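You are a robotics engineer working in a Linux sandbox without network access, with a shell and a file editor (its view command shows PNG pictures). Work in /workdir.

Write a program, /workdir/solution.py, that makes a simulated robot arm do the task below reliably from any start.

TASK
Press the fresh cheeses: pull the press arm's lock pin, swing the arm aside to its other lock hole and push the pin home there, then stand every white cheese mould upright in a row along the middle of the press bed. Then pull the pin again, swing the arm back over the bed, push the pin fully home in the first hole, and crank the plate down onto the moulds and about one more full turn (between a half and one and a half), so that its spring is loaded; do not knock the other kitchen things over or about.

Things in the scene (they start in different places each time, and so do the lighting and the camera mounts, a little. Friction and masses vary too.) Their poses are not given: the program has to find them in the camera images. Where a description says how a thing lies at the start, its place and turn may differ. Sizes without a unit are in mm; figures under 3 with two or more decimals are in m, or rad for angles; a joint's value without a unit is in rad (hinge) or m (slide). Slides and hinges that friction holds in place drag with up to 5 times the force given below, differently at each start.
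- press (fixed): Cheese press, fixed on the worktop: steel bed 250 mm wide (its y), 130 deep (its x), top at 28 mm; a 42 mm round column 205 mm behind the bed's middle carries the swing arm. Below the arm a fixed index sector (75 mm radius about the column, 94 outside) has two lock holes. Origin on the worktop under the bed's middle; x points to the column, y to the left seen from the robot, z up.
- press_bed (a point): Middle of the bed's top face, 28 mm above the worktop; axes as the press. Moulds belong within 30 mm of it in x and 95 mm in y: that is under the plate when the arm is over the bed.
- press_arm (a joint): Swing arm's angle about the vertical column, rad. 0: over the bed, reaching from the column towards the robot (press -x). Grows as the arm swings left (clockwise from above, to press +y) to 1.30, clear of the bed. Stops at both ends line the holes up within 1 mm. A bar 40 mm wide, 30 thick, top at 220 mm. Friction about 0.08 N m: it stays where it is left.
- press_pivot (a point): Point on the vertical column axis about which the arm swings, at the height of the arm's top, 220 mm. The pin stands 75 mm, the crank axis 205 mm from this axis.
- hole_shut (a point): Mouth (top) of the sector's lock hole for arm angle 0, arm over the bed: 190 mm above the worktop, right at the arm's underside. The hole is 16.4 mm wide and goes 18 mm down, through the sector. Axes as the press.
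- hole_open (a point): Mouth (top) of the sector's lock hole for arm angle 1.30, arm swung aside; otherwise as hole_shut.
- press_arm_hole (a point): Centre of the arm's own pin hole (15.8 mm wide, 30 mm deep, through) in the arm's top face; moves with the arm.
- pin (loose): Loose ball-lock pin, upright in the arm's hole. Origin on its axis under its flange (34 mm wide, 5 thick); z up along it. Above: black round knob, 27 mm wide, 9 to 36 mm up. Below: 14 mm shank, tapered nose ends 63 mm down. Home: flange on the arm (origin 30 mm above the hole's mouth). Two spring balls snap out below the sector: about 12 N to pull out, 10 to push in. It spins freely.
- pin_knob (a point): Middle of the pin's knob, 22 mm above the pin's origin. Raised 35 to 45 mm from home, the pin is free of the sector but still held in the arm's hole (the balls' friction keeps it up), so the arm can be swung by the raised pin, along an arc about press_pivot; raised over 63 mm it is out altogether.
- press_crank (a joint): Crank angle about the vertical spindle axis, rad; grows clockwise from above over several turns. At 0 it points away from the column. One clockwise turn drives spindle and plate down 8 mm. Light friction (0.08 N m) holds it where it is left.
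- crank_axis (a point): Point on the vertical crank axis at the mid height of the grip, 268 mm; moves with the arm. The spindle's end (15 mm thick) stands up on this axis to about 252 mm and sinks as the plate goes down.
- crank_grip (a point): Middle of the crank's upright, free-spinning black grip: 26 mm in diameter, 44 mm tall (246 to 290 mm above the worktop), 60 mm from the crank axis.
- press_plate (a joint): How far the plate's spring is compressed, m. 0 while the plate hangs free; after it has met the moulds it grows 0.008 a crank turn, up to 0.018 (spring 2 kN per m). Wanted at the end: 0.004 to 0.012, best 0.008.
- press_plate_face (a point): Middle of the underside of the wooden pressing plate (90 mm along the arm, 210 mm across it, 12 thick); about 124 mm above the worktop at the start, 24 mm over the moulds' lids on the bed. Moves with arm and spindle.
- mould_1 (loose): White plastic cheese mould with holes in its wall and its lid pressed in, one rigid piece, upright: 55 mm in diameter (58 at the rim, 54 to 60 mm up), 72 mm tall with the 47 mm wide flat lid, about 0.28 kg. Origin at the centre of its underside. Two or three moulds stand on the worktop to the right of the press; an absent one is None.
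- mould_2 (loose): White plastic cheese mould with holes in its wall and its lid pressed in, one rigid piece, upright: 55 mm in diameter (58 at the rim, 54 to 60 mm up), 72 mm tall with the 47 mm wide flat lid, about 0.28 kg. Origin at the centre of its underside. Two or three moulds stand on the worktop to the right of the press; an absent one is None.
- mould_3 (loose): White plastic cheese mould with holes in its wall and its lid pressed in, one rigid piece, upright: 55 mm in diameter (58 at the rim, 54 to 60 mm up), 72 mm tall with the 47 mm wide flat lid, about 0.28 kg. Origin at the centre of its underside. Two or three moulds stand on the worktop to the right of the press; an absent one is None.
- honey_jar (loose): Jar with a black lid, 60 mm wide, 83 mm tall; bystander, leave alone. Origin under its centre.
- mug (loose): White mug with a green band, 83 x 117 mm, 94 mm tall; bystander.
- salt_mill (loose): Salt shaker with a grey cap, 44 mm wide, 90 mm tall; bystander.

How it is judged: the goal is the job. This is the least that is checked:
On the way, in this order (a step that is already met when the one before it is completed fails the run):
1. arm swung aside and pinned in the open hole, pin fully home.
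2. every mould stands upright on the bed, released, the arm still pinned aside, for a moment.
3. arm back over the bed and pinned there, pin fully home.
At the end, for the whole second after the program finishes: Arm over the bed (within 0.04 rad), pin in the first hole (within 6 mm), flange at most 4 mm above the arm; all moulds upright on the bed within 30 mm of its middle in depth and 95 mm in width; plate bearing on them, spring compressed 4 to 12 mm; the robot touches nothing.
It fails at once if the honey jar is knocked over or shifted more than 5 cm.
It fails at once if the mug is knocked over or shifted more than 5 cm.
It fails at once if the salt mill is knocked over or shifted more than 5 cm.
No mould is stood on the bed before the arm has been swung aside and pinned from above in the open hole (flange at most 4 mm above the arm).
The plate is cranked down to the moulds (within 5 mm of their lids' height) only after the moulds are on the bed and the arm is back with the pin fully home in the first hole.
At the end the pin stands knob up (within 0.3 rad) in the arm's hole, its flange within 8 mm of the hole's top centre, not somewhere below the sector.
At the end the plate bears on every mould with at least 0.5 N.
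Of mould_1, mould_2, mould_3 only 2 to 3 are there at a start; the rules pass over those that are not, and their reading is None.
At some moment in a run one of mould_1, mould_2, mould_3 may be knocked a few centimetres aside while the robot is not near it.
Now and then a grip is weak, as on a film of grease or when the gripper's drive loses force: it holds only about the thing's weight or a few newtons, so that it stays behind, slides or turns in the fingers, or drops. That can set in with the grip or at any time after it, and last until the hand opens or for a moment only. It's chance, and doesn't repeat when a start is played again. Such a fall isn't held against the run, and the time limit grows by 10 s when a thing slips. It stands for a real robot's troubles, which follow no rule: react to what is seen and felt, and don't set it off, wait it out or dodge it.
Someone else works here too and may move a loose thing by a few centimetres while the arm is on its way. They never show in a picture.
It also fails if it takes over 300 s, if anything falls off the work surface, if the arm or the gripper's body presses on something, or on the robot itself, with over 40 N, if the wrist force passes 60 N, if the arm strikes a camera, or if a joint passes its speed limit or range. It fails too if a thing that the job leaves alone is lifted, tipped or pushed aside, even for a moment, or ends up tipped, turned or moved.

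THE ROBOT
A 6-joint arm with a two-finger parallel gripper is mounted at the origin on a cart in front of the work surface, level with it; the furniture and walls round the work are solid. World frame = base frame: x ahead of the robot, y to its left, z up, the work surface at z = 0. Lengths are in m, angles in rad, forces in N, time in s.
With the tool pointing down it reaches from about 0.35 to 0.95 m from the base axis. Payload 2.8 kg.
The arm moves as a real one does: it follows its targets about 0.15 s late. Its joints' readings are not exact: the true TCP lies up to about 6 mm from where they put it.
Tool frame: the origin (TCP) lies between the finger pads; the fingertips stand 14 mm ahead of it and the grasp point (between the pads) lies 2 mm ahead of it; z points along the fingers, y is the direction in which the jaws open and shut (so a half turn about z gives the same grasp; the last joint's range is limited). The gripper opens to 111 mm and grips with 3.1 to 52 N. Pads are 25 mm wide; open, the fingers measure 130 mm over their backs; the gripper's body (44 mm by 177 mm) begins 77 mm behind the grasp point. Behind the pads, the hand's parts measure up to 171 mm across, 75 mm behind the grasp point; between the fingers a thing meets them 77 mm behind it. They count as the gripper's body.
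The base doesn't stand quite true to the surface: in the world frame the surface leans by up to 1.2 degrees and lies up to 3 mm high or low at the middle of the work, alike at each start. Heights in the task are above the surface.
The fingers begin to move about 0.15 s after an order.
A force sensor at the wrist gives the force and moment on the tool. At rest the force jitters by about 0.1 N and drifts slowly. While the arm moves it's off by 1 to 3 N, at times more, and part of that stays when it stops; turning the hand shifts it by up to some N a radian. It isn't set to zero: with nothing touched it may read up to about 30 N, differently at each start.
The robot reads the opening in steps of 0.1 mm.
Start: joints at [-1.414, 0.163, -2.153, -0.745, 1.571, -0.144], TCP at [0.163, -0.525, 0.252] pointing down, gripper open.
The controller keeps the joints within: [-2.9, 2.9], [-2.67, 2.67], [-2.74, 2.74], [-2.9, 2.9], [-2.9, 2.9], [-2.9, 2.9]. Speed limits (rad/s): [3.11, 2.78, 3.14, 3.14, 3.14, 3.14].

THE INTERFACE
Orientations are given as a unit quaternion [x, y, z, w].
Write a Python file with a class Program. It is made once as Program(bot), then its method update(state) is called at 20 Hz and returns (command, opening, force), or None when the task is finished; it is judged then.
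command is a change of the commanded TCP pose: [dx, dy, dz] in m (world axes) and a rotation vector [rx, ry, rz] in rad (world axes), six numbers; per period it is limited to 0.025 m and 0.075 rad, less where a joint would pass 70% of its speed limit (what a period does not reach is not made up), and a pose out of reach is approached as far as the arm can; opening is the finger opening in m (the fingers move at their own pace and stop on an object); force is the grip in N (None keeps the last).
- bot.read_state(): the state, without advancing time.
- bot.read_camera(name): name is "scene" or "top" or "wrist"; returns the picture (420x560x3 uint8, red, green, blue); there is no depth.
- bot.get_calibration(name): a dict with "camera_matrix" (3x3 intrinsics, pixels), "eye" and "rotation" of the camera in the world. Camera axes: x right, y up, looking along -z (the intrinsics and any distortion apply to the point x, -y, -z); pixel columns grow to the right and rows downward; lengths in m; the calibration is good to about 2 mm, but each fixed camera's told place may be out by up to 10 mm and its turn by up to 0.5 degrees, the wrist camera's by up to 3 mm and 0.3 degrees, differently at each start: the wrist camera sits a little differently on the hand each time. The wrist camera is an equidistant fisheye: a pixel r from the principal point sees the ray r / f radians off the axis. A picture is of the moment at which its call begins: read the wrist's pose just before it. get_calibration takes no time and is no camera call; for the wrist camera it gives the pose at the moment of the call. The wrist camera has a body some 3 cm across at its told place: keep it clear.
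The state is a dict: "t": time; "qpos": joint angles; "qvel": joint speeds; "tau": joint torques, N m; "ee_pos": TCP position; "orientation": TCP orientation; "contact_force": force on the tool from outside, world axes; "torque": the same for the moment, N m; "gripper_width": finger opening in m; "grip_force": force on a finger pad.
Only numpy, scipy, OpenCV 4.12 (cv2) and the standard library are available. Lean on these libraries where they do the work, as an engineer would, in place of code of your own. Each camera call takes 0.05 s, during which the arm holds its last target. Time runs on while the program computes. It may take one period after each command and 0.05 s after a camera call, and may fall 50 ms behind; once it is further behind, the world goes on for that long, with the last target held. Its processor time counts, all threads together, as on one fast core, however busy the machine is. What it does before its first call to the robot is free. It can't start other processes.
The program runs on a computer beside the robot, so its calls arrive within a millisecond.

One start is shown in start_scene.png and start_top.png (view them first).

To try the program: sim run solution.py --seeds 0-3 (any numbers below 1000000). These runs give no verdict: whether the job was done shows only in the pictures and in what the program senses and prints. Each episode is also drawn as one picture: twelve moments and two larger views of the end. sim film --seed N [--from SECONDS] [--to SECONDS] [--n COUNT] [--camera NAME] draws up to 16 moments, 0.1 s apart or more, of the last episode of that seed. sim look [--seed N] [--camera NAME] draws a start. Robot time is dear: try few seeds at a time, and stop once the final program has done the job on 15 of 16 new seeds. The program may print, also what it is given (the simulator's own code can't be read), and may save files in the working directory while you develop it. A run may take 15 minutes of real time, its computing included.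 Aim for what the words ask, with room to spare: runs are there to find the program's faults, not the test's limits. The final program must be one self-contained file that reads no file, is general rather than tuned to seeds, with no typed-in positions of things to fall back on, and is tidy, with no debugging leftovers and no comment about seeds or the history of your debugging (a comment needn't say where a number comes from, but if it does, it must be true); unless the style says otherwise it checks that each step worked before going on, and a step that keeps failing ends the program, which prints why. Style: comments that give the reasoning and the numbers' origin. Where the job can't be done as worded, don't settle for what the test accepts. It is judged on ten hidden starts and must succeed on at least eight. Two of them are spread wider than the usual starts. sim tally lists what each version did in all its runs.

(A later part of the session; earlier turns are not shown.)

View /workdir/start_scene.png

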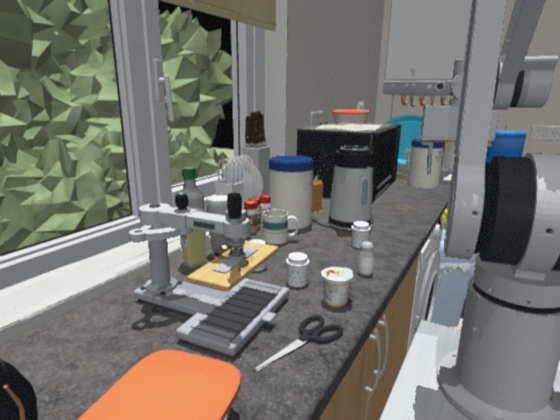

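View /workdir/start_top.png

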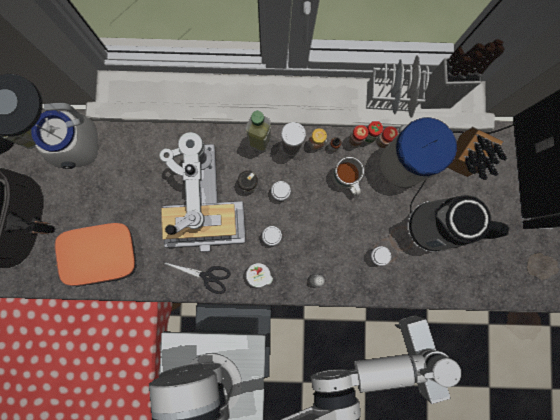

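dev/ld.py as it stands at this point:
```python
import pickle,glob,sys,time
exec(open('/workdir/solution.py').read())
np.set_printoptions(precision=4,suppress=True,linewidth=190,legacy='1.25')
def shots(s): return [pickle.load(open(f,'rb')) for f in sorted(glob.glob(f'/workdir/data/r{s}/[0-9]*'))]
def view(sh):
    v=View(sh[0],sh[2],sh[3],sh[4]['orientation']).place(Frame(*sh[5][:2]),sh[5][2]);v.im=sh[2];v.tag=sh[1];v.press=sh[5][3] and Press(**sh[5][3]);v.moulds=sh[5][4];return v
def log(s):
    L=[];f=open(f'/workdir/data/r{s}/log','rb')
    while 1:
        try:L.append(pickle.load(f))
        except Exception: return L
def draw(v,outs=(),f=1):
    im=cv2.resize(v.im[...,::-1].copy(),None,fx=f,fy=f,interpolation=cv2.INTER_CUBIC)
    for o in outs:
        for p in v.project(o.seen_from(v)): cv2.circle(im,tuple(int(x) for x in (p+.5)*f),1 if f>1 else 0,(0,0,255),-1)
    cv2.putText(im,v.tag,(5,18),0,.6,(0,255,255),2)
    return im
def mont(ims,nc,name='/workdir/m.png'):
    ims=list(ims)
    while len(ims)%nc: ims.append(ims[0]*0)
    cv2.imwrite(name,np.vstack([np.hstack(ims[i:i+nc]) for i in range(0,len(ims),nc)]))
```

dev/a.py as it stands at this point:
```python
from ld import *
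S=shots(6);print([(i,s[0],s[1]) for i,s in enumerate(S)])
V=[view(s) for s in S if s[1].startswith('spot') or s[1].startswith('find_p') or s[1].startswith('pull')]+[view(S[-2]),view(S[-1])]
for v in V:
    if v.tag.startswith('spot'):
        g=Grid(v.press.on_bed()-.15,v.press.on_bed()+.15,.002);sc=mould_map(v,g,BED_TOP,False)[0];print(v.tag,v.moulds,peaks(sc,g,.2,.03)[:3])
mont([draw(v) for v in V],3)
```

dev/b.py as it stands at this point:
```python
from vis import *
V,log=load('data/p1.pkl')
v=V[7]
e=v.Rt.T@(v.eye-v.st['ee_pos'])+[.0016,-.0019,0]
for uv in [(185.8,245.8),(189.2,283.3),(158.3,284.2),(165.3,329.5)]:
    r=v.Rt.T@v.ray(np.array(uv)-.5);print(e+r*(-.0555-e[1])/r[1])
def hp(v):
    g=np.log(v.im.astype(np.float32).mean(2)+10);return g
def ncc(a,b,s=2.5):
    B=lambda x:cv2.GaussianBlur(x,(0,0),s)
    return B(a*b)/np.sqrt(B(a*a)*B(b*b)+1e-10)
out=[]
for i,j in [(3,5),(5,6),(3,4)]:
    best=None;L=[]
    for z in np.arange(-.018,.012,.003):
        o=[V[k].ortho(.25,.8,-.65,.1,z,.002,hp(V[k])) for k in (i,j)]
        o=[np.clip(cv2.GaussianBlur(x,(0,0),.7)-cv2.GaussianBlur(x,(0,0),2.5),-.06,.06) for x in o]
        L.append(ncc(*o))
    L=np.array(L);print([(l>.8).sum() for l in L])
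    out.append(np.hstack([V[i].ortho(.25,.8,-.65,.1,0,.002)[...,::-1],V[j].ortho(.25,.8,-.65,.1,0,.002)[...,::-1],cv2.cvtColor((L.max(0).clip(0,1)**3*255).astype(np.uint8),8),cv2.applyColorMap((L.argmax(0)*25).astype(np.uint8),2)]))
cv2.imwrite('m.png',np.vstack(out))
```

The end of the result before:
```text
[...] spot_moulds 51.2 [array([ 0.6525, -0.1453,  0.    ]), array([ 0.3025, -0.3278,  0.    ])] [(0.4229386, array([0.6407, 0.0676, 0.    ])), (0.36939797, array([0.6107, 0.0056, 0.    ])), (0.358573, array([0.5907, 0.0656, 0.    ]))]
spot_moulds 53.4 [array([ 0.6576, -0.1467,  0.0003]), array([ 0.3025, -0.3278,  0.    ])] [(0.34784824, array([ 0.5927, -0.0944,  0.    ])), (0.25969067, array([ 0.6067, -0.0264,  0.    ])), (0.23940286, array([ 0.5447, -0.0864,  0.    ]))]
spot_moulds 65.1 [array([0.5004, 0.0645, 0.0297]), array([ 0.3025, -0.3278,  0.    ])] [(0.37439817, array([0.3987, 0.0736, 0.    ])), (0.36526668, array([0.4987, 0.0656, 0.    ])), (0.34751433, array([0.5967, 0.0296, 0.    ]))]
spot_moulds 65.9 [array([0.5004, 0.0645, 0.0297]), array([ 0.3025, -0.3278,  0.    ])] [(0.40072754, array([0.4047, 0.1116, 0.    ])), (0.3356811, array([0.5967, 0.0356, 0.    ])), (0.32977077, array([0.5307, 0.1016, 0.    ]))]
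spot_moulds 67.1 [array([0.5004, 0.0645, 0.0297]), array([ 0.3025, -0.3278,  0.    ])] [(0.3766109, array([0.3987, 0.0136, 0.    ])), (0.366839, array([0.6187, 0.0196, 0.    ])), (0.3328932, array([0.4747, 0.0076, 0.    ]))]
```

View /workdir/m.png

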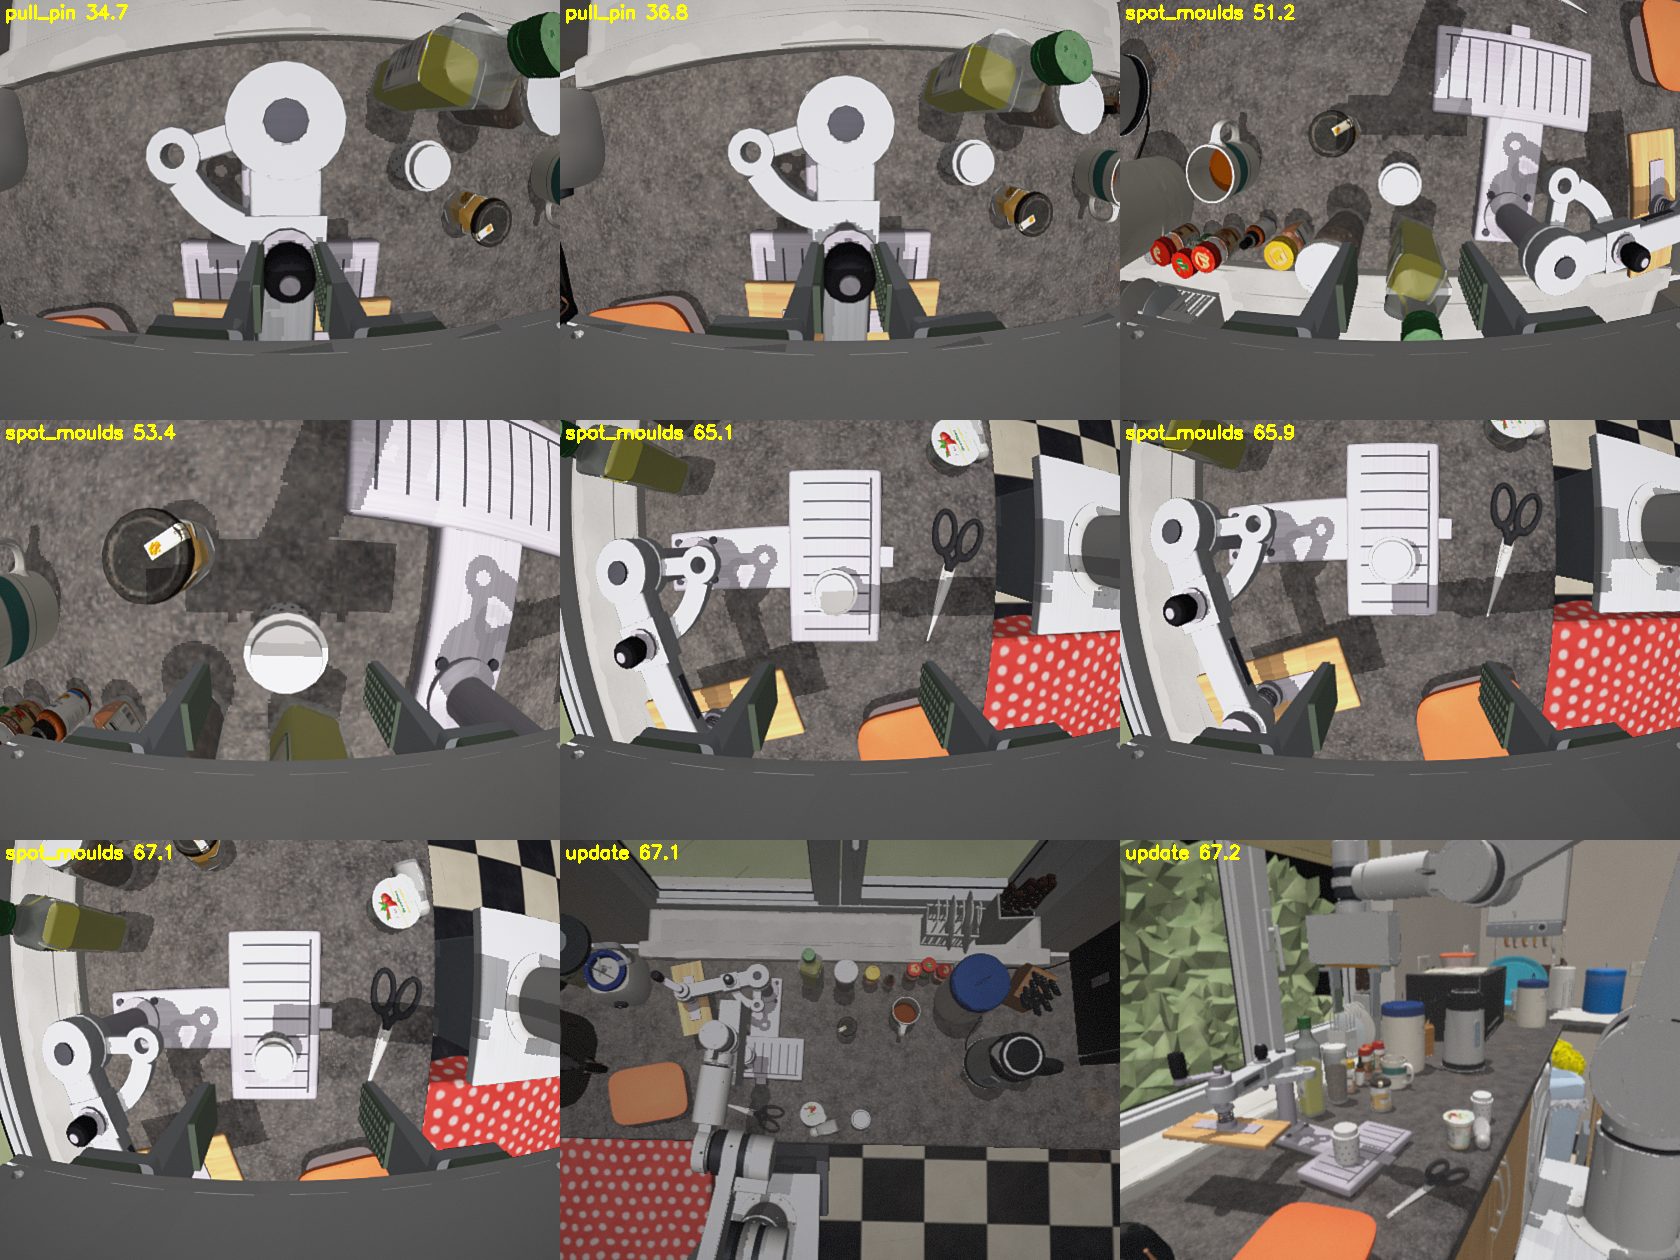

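```bash
cd /workdir; cat > dev/kin.py <<'E'
from ld import *
def fk(q,p):
    a2,a3,d1,off,d6,b=p
    r=a2*np.sin(q[...,1])+a3*np.sin(q[...,1]-q[...,2])+b*np.cos(q[...,1]-q[...,2])*0
    z=d1+a2*np.cos(q[...,1])+a3*np.cos(q[...,1]-q[...,2])
    t=q[...,1]-q[...,2]+q[...,3]-np.pi/2
    r=r-d6*np.sin(t)+b;z=z-d6*np.cos(t)+d6
    return np.stack([r*np.cos(q[...,0])-off*np.sin(q[...,0]),r*np.sin(q[...,0])+off*np.cos(q[...,0]),z],-1)
def getfit(s):
    L=log(s);S=shots(s);A,o=S[-1][5][:2];L=[l for l in L if l['press']]
    q=np.array([l['q'] for l in L]);P=np.array([l['pos'] for l in L])@A.T+o;T=np.array([l['target'] for l in L])@A.T+o
    r=least_squares(lambda p:(fk(q,p)-P).ravel(),[.5,.5,0,.079,.3,0],loss='soft_l1',f_scale=.001);print(r.x,np.abs(r.fun).mean())
    return L,q,P,T,r.x
if __name__=='__main__':
    L,q,P,T,p=getfit(6)
    for i,l in enumerate(L):
        if 34.5<l['t']<40.2 and i%2==0: print('%.2f'%l['t'],(q[i]*1e3).round(1),round((q[i,1]-q[i,2]+q[i,3]-np.pi/2)*1e3,1),((P[i]-T[i])*1e3).round(1))
    S=shots(6);mont([cv2.resize(draw(view(S[i]))[200:320,200:380],None,fx=3,fy=3) for i in (0,17,40)],3)
E
python3 dev/kin.py
```

View /workdir/m.png

```text
[0.4164 0.351  0.074  0.0786 0.2201 0.2188] 0.000493792079333918
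34.60 [ -102.3   362.1 -1905.5  -673.5  1569.8   -61. ] 23.3 [ 0.1 -0.5  0.9]
34.70 [ -102.3   362.1 -1905.5  -673.5  1569.8   -61. ] 23.3 [ 0.1 -0.6 -0.6]
34.85 [ -102.3   362.1 -1905.5  -673.5  1569.8   -61. ] 23.3 [-0.  -0.6 -3.6]
34.95 [ -102.3   362.1 -1905.5  -673.5  1569.8   -61. ] 23.3 [-0.1 -0.6 -6.6]
35.05 [ -102.3   361.7 -1904.5  -669.7  1569.9   -61. ] 25.6 [-0.6 -0.6 -9.7]
35.15 [ -102.3   359.  -1901.8  -658.7  1570.2   -61. ] 31.2 [ -2.1  -0.5 -12. ]
35.25 [ -102.3   355.  -1898.1  -649.3  1570.3   -61. ] 33.0 [ -2.8  -0.6 -12.7]
35.35 [ -102.3   351.  -1893.2  -640.4  1570.2   -61. ] 33.0 [ -2.8  -0.8 -12.7]
35.45 [ -102.3   346.9 -1888.4  -631.   1570.2   -61. ] 33.5 [ -2.8  -1.  -12.8]
35.55 [ -102.3   342.4 -1882.6  -620.4  1570.2   -61. ] 33.8 [ -2.6  -1.2 -12.3]
35.65 [ -102.3   336.  -1875.7  -609.5  1570.1   -61. ] 31.4 [ -1.9  -1.4 -10.2]
35.75 [ -102.3   329.5 -1869.8  -599.2  1569.9   -60.1] 29.3 [-1.6 -1.6 -8.4]
35.85 [ -102.3   324.  -1863.8  -590.7  1569.9   -59.9] 26.3 [-0.8 -1.7 -6.7]
35.95 [ -102.3   319.2 -1858.6  -581.8  1569.9   -59.3] 25.2 [-0.4 -1.8 -6. ]
36.05 [ -102.3   314.9 -1853.8  -573.1  1569.9   -59.3] 24.8 [-0.2 -1.9 -4.9]
36.15 [ -102.3   310.9 -1849.4  -565.3  1569.9   -59.3] 24.2 [ 0.  -2.  -3.1]
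36.25 [ -102.1   307.7 -1846.2  -559.7  1569.8   -58.6] 23.5 [ 0.2 -1.9 -1.4]
36.35 [ -100.9   305.8 -1844.2  -556.2  1568.4   -58.6] 23.0 [ 0.3 -1.4 -0.4]
36.45 [ -100.3   304.8 -1843.1  -554.1  1568.1   -58.6] 23.0 [ 0.3 -1.1  0.2]
36.65 [ -100.    304.  -1842.6  -552.   1568.    -58.6] 23.8 [ 0.1 -0.9  0.5]
36.75 [  -99.8   303.9 -1842.4  -552.   1568.1   -58.6] 23.6 [ 0.1 -0.8  0.6]
36.90 [  -99.6   303.7 -1842.3  -551.9  1568.    -58.6] 23.3 [ 0.2 -1.2  0.9]
37.00 [  -99.4   303.7 -1842.3  -551.9  1568.    -56. ] 23.3 [ 0.2 -2.4  1.1]
37.10 [  -98.5   303.7 -1842.2  -552.   1567.9   -45.2] 23.1 [ 0.1 -3.9  1.1]
37.20 [  -96.5   303.7 -1842.3  -551.9  1567.9   -24.3] 23.3 [-0.2 -5.4  1.2]
37.30 [  -93.1   303.7 -1842.2  -552.   1567.9     7.3] 23.1 [-0.7 -6.8  1.3]
37.40 [  -88.6   303.7 -1841.5  -551.9  1567.9    49.7] 22.5 [-1.4 -8.   1.8]
37.50 [  -83.    303.7 -1839.8  -551.9  1567.9   102.5] 20.8 [-1.8 -8.5  2.8]
37.60 [  -76.8   303.7 -1837.2  -551.9  1567.9   160.8] 18.2 [-2.2 -8.5  4.3]
37.70 [  -70.4   303.8 -1833.7  -550.   1568.    221.2] 16.7 [-2.8 -8.4  5.9]
37.80 [  -64.    305.9 -1829.4  -549.3  1568.    282.1] 15.2 [-3.2 -8.2  6.7]
37.90 [  -57.9   309.8 -1824.2  -548.5  1568.    343.2] 14.8 [-3.4 -8.   6.8]
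38.00 [  -51.9   314.1 -1818.3  -547.2  1568.    404.1] 14.5 [-3.6 -7.8  6.9]
38.10 [  -46.    318.7 -1811.9  -545.4  1568.    464.9] 14.4 [-4.  -7.6  6.9]
38.20 [  -40.4   323.7 -1804.8  -543.4  1568.1   525.5] 14.3 [-4.3 -7.4  7. ]
38.30 [  -34.9   329.1 -1797.1  -541.1  1568.1   586. ] 14.3 [-4.7 -7.1  7.1]
38.40 [  -29.6   334.9 -1788.8  -538.6  1568.1   646.2] 14.3 [-5.1 -6.8  7.1]
38.50 [  -24.7   341.1 -1779.8  -535.8  1568.1   706.1] 14.3 [-5.4 -6.5  7.2]
38.60 [  -20.    347.7 -1770.2  -532.7  1568.1   765.8] 14.4 [-5.7 -6.1  7.2]
38.70 [  -15.5   354.6 -1760.3  -529.5  1568.1   825.2] 14.7 [-6.1 -5.8  7.2]
38.80 [  -11.5   361.9 -1749.6  -526.1  1568.1   884.2] 14.7 [-6.3 -5.4  7.2]
38.90 [   -7.7   369.4 -1738.6  -522.5  1568.1   943.1] 14.7 [-6.6 -5.1  7.3]
39.00 [   -4.2   377.2 -1727.   -518.7  1568.1  1001.5] 14.7 [-6.8 -4.7  7.4]
39.10 [   -1.    385.2 -1715.1  -514.8  1568.1  1059.6] 14.7 [-6.5 -4.1  7.4]
39.20 [    1.8   393.3 -1703.3  -510.8  1568.4  1115.1] 14.9 [-5.6 -3.2  7.4]
39.30 [    4.    400.5 -1692.6  -507.6  1568.8  1162.8] 14.8 [-4.3 -2.3  7.3]
39.40 [    5.6   406.3 -1683.9  -504.8  1568.8  1201.1] 14.7 [-3.3 -1.7  7.3]
39.50 [    6.7   410.9 -1677.1  -502.5  1568.8  1230.9] 14.7 [-2.4 -1.4  7.3]
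39.60 [    7.3   416.4 -1671.5  -500.6  1569.6  1253.9] 16.5 [-1.7 -1.   6. ]
39.70 [    7.7   422.2 -1667.4  -499.   1570.   1271.5] 19.9 [-1.2 -0.9  3.7]
39.80 [    7.9   426.6 -1664.6  -497.2  1570.   1284.9] 23.1 [-1.2 -0.8  1.8]
39.90 [    8.1   429.1 -1662.4  -495.7  1570.   1295.3] 25.0 [-1.3 -0.8  0.9]
40.00 [    8.3   430.8 -1660.4  -494.9  1570.   1304.2] 25.5 [-1.3 -0.8  0.6]
40.10 [    8.5   432.2 -1658.3  -494.3  1570.3  1312.7] 25.4 [-1.2 -0.7  0.7]
```

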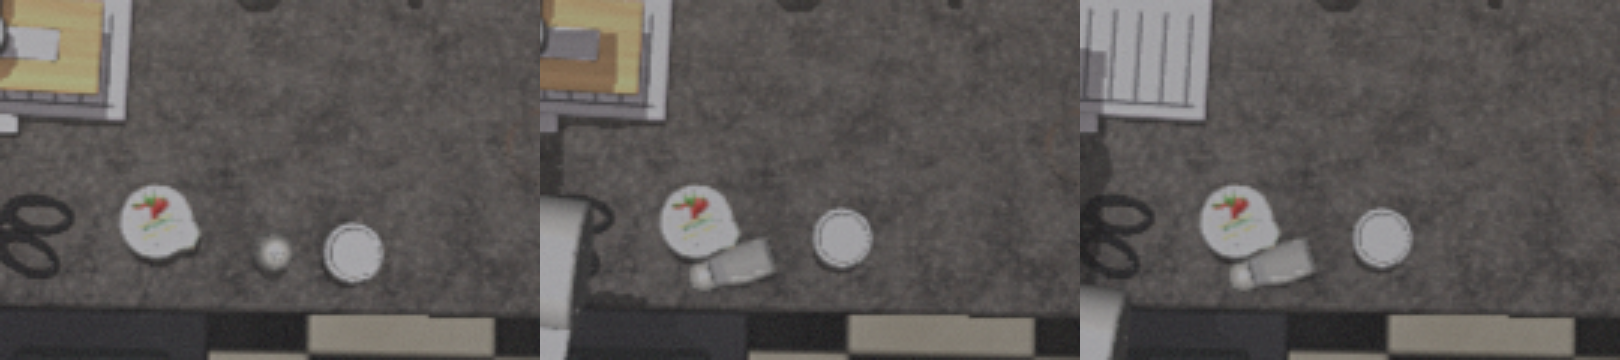

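```bash
cd /workdir; cat dev/base.py > dev/probe3.py; cat >> dev/probe3.py <<'E'
class Program(Base):
    out='/workdir/data/p3.pkl'
    def run(s):
        yield from s.move([0.2,-0.5,0.35],v=.4)
        c=np.array([.5,.02,.34])
        yield from s.move(c+[.06,0,0],down(0),v=.4)
        for w,n in ((.45,1),(.8,1.),(1.3,2),(2.2,2)):
            yield from s.wait(.7); print(w,s.st['t'])
            a=0;r=0
            while a<2*np.pi*n-1e-4:
                r=min(r+.1,w,np.sqrt(3*(2*np.pi*n-a)),(2*np.pi*n-a)*20);a+=r*.05
                yield s.step(c+.06*np.array([np.cos(a),-np.sin(a),0]))
        yield from s.wait(.7)
E
sim run dev/probe3.py --seeds 1; cat > dev/plot.py <<'E'
import numpy as np,cv2
def plot(t,panels,name='/workdir/m.png',W=1800,H=260):
    ims=[]
    for title,Y in panels:
        Y=np.asarray(Y,float).reshape(len(t),-1);im=np.full((H,W,3),255,np.uint8);lo,hi=np.nanmin(Y),np.nanmax(Y)+1e-9
        X=40+(t-t[0])/(t[-1]-t[0])*(W-50);f=lambda y:H-15-(y-lo)/(hi-lo)*(H-35)
        st=10**np.floor(np.log10((hi-lo)/2));st*=(1 if (hi-lo)/st<8 else 2.5)
        for y in np.arange(np.ceil(lo/st)*st,hi,st): cv2.line(im,(40,int(f(y))),(W,int(f(y))),(220,)*3);cv2.putText(im,'%g'%round(y,4),(0,int(f(y))+4),0,.4,(0,0,0))
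        for x in np.arange(np.ceil(t[0]),t[-1],max(1,int((t[-1]-t[0])/25))): xx=int(np.interp(x,t,X));cv2.line(im,(xx,0),(xx,H),(230,)*3);cv2.putText(im,'%d'%x,(xx,H-2),0,.4,(0,0,0))
        for k in range(Y.shape[1]): cv2.polylines(im,[np.c_[X,f(Y[:,k])].astype(np.int32)],False,[(0,0,255),(0,160,0),(255,0,0),(0,0,0),(200,0,200),(0,180,200)][k],1,cv2.LINE_AA)
        cv2.putText(im,title,(50,14),0,.5,(0,0,0));ims.append(im)
    cv2.imwrite(name,np.vstack(ims))
E
cat > dev/a.py <<'E'
from plot import *
import pickle
sh,L=pickle.load(open('data/p3.pkl','rb'));L=[l for l in L if l[0]['t']>3.5]
t=np.array([l[0]['t'] for l in L]);g=lambda k:np.array([l[0][k] for l in L]);T=np.array([l[1] for l in L]);P=g('ee_pos')
Td=np.array([np.interp(t-.15,t,T[:,k]) for k in range(3)]).T
plot(t,[('err xyz vs delayed',(P-Td)*1e3),('radial',(np.linalg.norm(P[:,:2]-[.5,.02],axis=1)-.06)*1e3),('qvel1-4',g('qvel')[:,:4]),('tau',g('tau')[:,:4]-g('tau')[:,:4].mean(0)),('F',g('contact_force')-g('contact_force')[0])])
E
python3 dev/a.py
```

View /workdir/m.png

```text
seed 1: ran (47.25 s)
  peaks (forces smoothed over 0.04 s; joint_speed as a share of its limit): {'wrist_N': 1.63, 'joint_speed': 0.29}; upsets: ['mould_2 knocked at 44.2 s']
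  printed:
    0.45 3.55
    0.8 18.4
    1.3 27.35
    2.2 38.35
seed 1 drawn, picture: /workdir/pics/film_8_1.png
1 run
```

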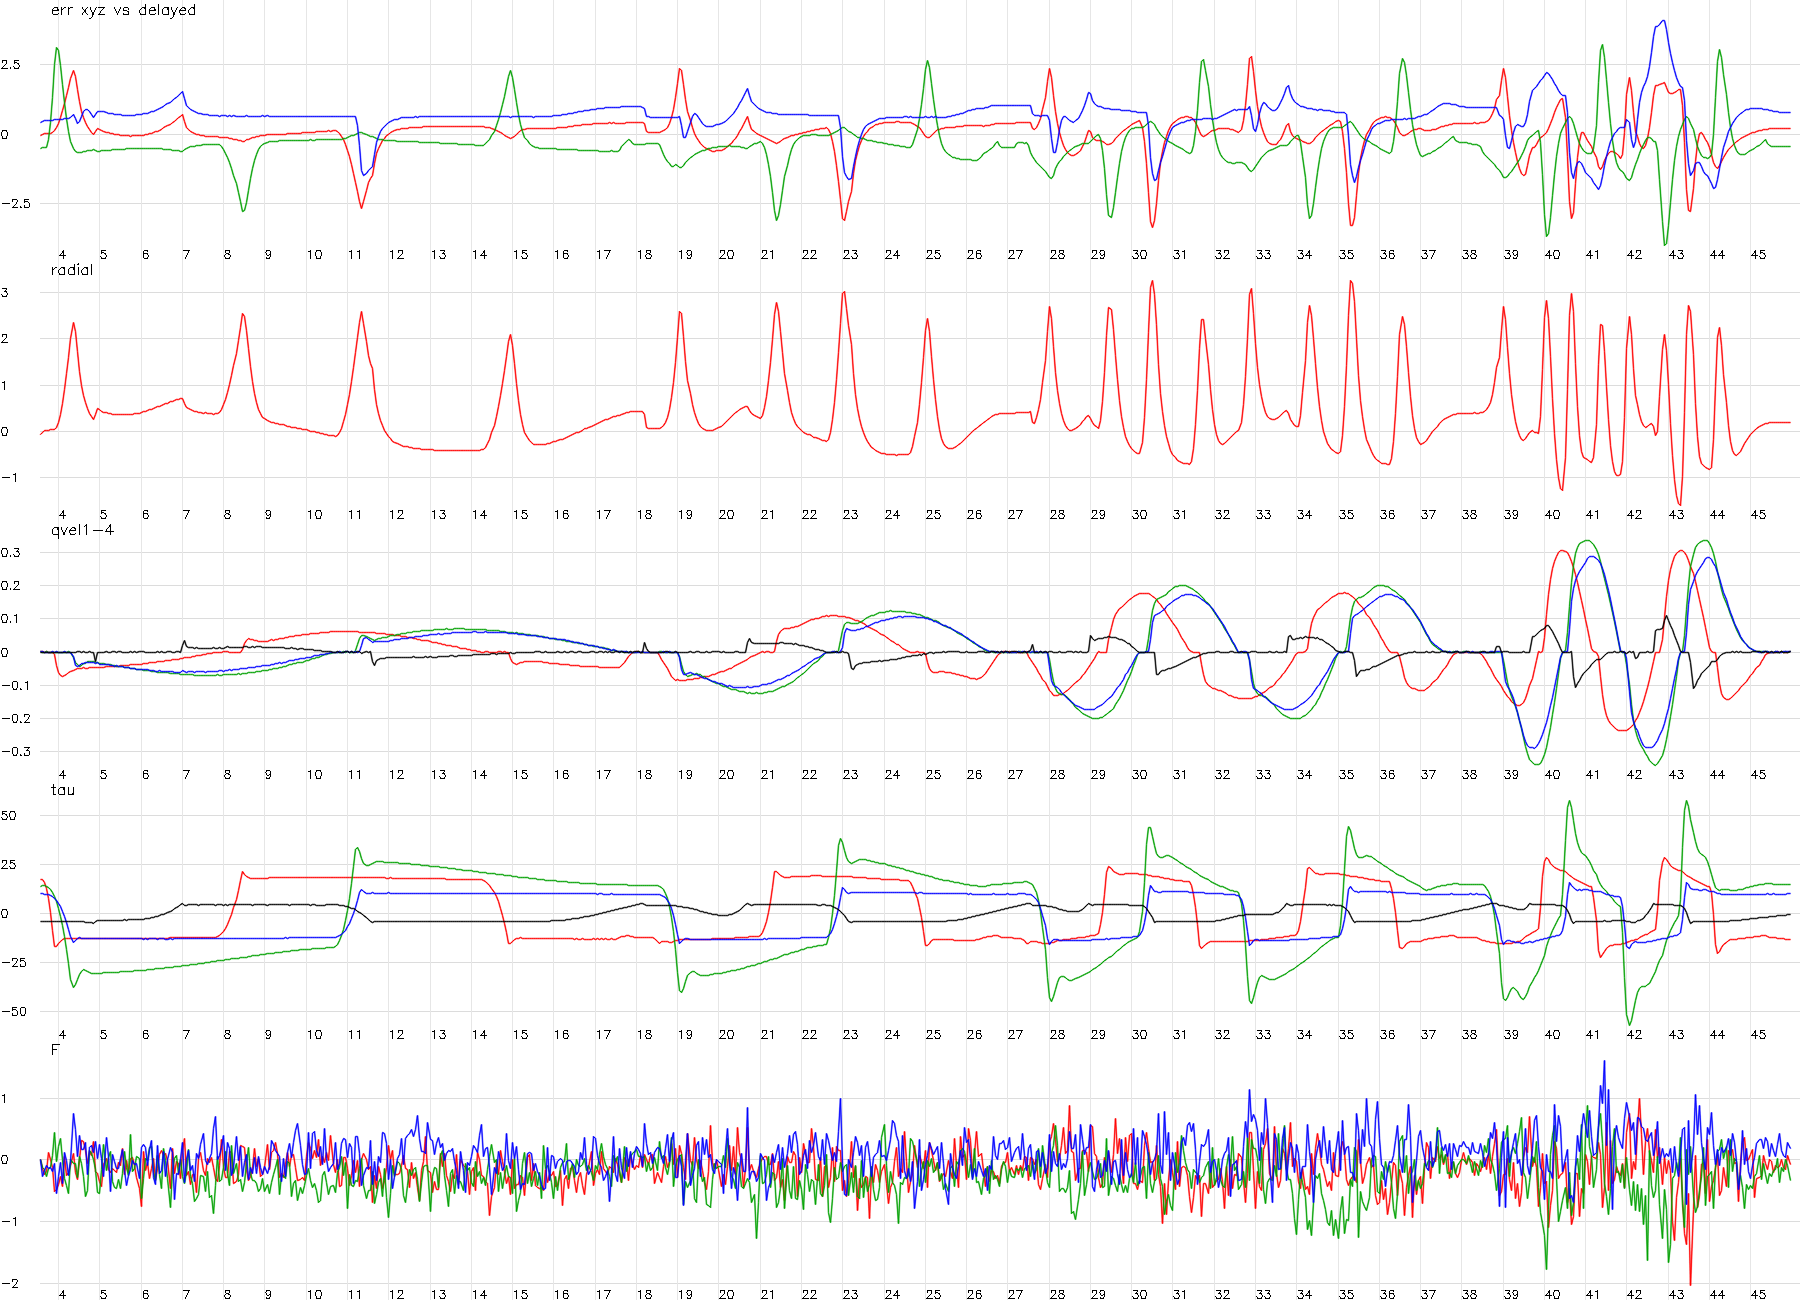

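```bash
cd /workdir; cat > dev/a.py <<'E'
from ld import *
S=shots(6);ims=[]
for i in (37,38,39,40,41):
    v=view(S[i]);c=v.project(v.press.on_bed(0,.03)+.04*UP).astype(int);h=60 if i<40 else 45
    im=v.im[c[1]-h:c[1]+h,c[0]-h:c[0]+h].astype(np.float32);z=lambda a:cv2.resize(a,(380,380),interpolation=cv2.INTER_CUBIC)
    L=np.log(im+15);ch=L[...,1]-(L[...,0]+L[...,2])/2;ch2=L[...,1]-L[...,2]
    g=lambda a:cv2.cvtColor(np.clip(128+blur(a,.7)*2000,0,255).astype(np.uint8),8)
    ims.append(np.vstack([z(im[...,::-1].astype(np.uint8)),z(g(ch)),z(g(ch2))]))
    print(im[h,h],im[h-30,h])
mont(ims,5)
E
python3 dev/a.py
```

View /workdir/m.png

```text
[234. 234. 237.] [234. 232. 237.]
[234. 234. 237.] [233. 227. 236.]
[167. 164. 162.] [221. 218. 225.]
[153. 153. 155.] [106. 102. 108.]
[123. 122. 119.] [102.  97.  97.]
```

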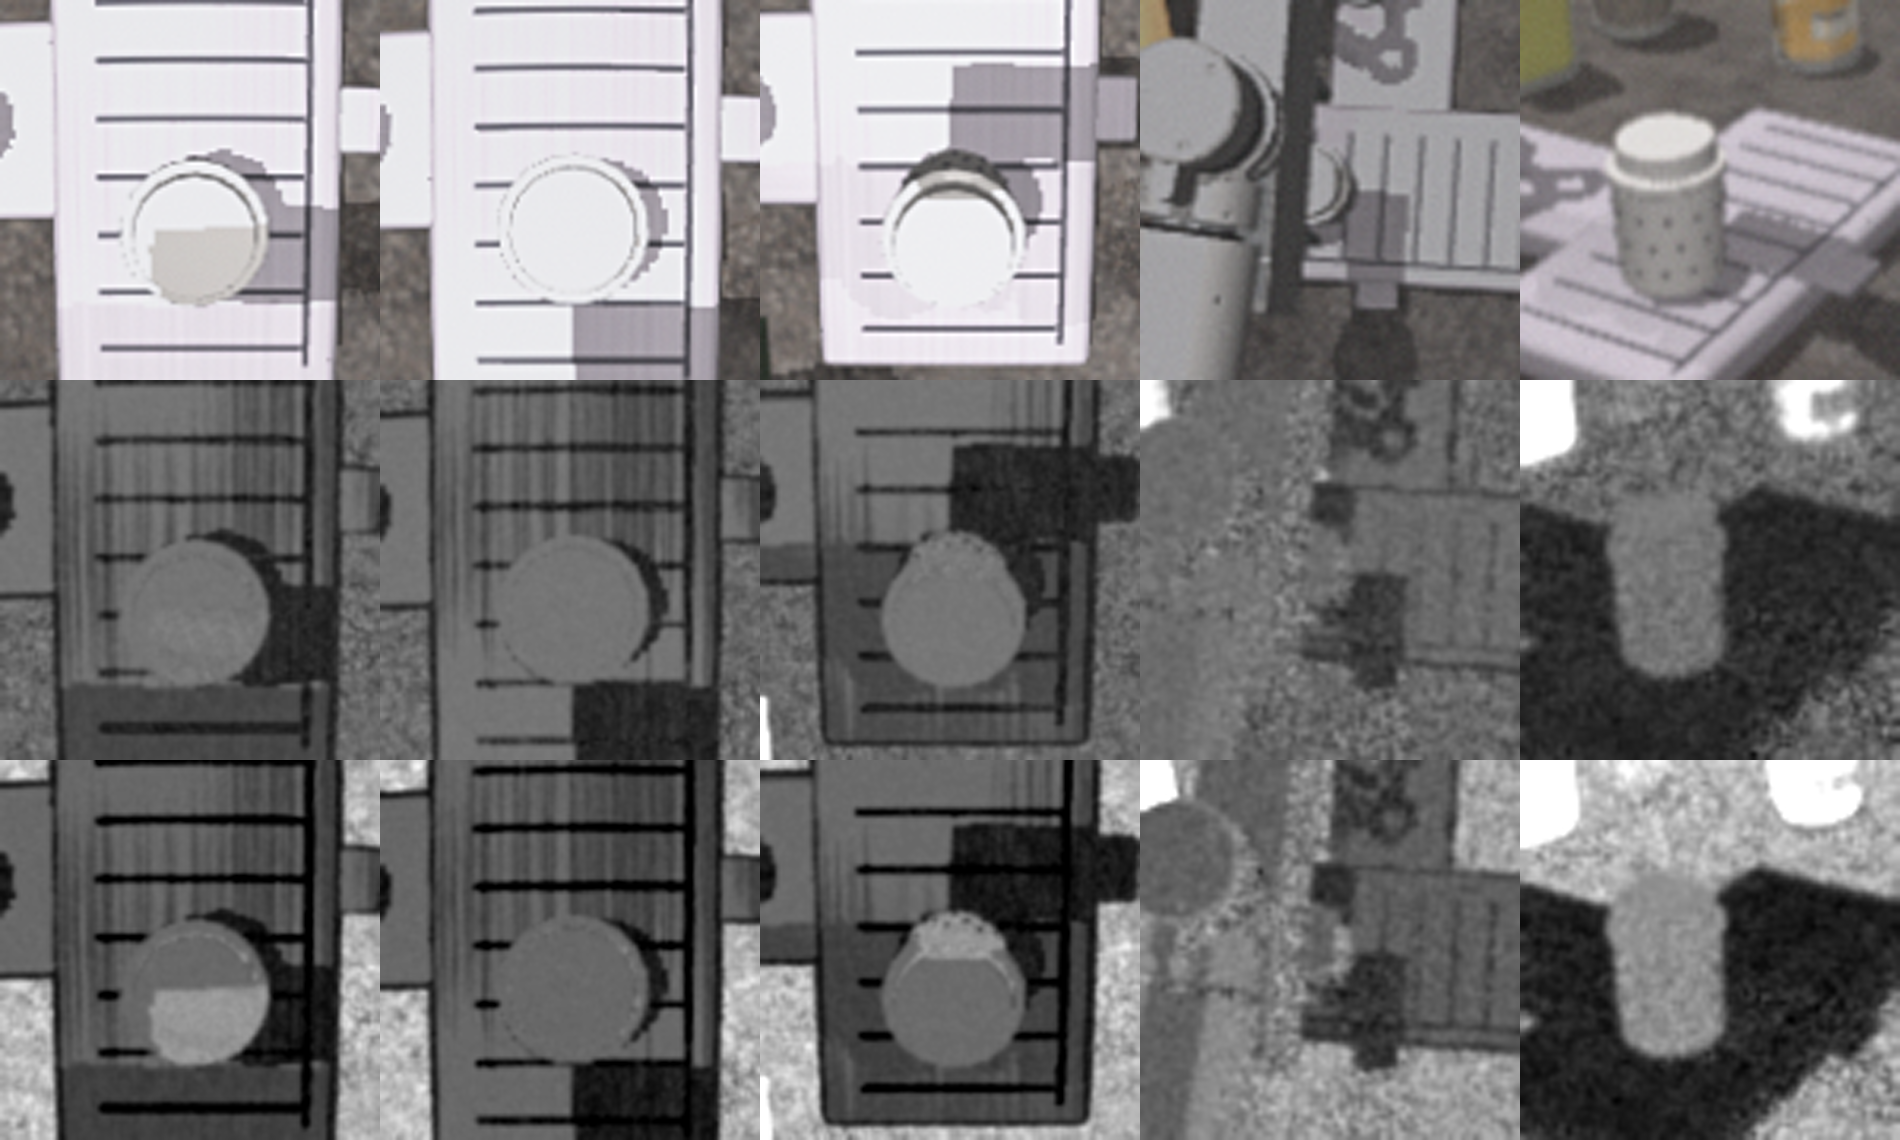

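```bash
cd /workdir; cat > dev/a.py <<'E'
from ld import *
d=pickle.load(open('data/p0_0.pkl','rb'));c=d['top'][1]
for s in range(36):
    v=View('top',cv2.imread(f'data/top/{s}.png')[...,::-1],c,[0,0,0,1]);p=find_press(v);bed=p.on_bed()
    g=Grid((0.2, bed[1] - 0.85), (0.88, bed[1] + 0.1), 0.0025)
    print(s,'%.2f yaw %.2f'%(support([v],p.outlines(),1),p.yaw),[(round(float(a),2),*b[:2].round(2)) if a<.9 else round(float(a),2) for a,b in peaks(mould_map(v,g,0)[0],g,.68,.03)])
E
python3 dev/a.py
cat > dev/b.py <<'E'
from ld import *
def bed_map(view, grid):
    P=grid.points(0);toward=(view.eye-P)[...,:2]
    sc=0
    for z,r in ((RIM_TOP,RIM_RADIUS),(LID_TOP,LID_RADIUS)):
        image, shown = view.plan("shade", grid.points(z+BED_TOP))
        gx, gy = np.gradient(image);norm = np.sqrt(gx ** 2 + gy ** 2 + 0.02 ** 2);gx, gy = gx / norm * shown, gy / norm * shown
        size = int(r / grid.step) + 2
        kx, ky = np.mgrid[-size:size + 1, -size:size + 1].astype(np.float32);d = np.hypot(kx, ky) + 1e-6
        ring = np.maximum(1 - np.abs(d - r / grid.step), 0);kx/=d;ky/=d
        t=(view.eye-P.mean((0,1)))[:2];t/=np.linalg.norm(t);ring*=np.clip(kx*t[0]+ky*t[1]+.5,0,1);ring/=ring.sum()
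        sc=sc-sum(cv2.filter2D(f,-1,(ring*k).astype(np.float32)) for f,k in ((gx,kx),(gy,ky)))/2
    bh=cv2.morphologyEx(image,cv2.MORPH_BLACKHAT,np.ones((5,5),np.uint8));bh=cv2.blur(bh,(15,15))
    return sc,bh
S=shots(6)
for i in (37,38,39):
    v=view(S[i]);g=Grid(v.press.on_bed()-.15,v.press.on_bed()+.15,.002);sc,bh=bed_map(v,g)
    print(v.eye-v.press.on_bed(0,.045),[(round(float(a),2),b[:2],round(float(bh[tuple(np.rint(g.index(b)).astype(int))]),3)) for a,b in peaks(sc*over_bed(v.press,g.points(0)),g,.2,.02)[:4]])
E
python3 dev/b.py
```

```text
0 0.94 yaw -0.16 [0.96, 0.96, 0.96]
1 0.94 yaw 0.15 [0.97, 0.96]
2 0.95 yaw -0.10 [0.97, 0.96, 0.96, (0.8, 0.25, 0.06)]
3 0.95 yaw 0.04 [0.97, 0.97]
4 0.93 yaw -0.10 [0.95, 0.95, (0.68, 0.82, -0.52)]
5 0.94 yaw -0.06 [0.96, 0.95, (0.78, 0.24, 0.07)]
6 0.93 yaw -0.06 [0.95, 0.94, (0.75, 0.27, 0.08)]
7 0.93 yaw -0.07 [0.96, 0.96]
8 0.95 yaw 0.10 [0.95, 0.95, 0.95, (0.79, 0.23, 0.08)]
9 0.94 yaw 0.07 [0.96, 0.96, (0.85, 0.25, 0.06), (0.7, 0.24, -0.66), (0.69, 0.83, -0.56), (0.69, 0.24, -0.8)]
10 0.95 yaw -0.09 [0.97, 0.97]
11 0.93 yaw -0.16 [0.96, 0.96]
12 0.93 yaw -0.13 [0.96, 0.96, 0.96, (0.8, 0.26, 0.09), (0.69, 0.82, -0.53)]
13 0.93 yaw -0.05 [0.97, 0.96]
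14 0.94 yaw 0.12 [0.96, 0.96, (0.7, 0.23, -0.44), (0.7, 0.83, -0.54), (0.69, 0.24, -0.67)]
15 0.94 yaw -0.13 [0.95, 0.95, 0.94, (0.77, 0.24, 0.06), (0.7, 0.84, -0.55)]
16 0.95 yaw -0.04 [0.96, 0.96, (0.83, 0.25, 0.06), (0.69, 0.84, -0.54)]
17 0.95 yaw -0.02 [0.96, 0.96]
18 0.95 yaw -0.12 [0.97, 0.96]
19 0.95 yaw -0.11 [0.97, 0.97, 0.96, (0.81, 0.24, 0.07)]
20 0.95 yaw 0.02 [0.97, 0.97, 0.93]
21 0.94 yaw -0.15 [0.96, 0.96, 0.96, (0.68, 0.8, -0.53)]
22 0.94 yaw 0.03 [0.95, 0.95, 0.95]
23 0.94 yaw -0.15 [0.98, 0.98, 0.97]
24 0.95 yaw -0.00 [0.95, 0.95, 0.94]
25 0.95 yaw -0.07 [0.97, 0.97, 0.96]
26 0.94 yaw 0.07 [0.96, 0.95, 0.95, (0.81, 0.24, 0.07), (0.7, 0.83, -0.53), (0.68, 0.24, -0.78)]
27 0.95 yaw -0.08 [0.97, 0.97, (0.74, 0.27, 0.09), (0.69, 0.25, -0.75), (0.69, 0.84, -0.52)]
28 0.94 yaw -0.13 [0.96, 0.96, (0.82, 0.24, 0.09), (0.69, 0.84, -0.51)]
29 0.95 yaw -0.08 [0.97, 0.96, (0.72, 0.23, 0.07), (0.69, 0.82, -0.54)]
30 0.95 yaw 0.00 [0.97, 0.97, (0.85, 0.26, 0.07), (0.7, 0.25, -0.78), (0.7, 0.25, -0.65), (0.7, 0.84, -0.55), (0.69, 0.25, -0.29)]
31 0.94 yaw -0.02 [0.97, 0.96, (0.83, 0.25, 0.09), (0.69, 0.83, -0.53), (0.69, 0.25, -0.76)]
32 0.93 yaw -0.05 [0.95, 0.95, (0.75, 0.24, 0.09)]
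33 0.95 yaw -0.07 [0.96, 0.96, 0.96, (0.7, 0.81, -0.55), (0.69, 0.23, 0.05)]
34 0.94 yaw 0.07 [0.96, 0.96, 0.96]
35 0.95 yaw 0.12 [0.96, 0.95, (0.71, 0.25, 0.08)]
[-0.0064 -0.0573  0.4559] [(0.68, array([0.5007, 0.0656]), 0.002), (0.62, array([ 0.4667, -0.0624]), 0.085), (0.45, array([ 0.5267, -0.0624]), 0.055), (0.4, array([0.4727, 0.1176]), 0.079)]
[-0.0056 -0.0175  0.4539] [(0.6, array([0.4707, 0.1076]), 0.112), (0.58, array([0.5287, 0.1056]), 0.044), (0.51, array([0.5667, 0.1096]), 0.026), (0.48, array([0.5007, 0.0616]), 0.001)]
[-0.0088 -0.1168  0.455 ] [(0.74, array([0.5007, 0.0656]), 0.001), (0.48, array([ 0.5247, -0.0704]), 0.061), (0.48, array([ 0.4647, -0.0684]), 0.126), (0.36, array([0.4707, 0.0576]), 0.123)]
```

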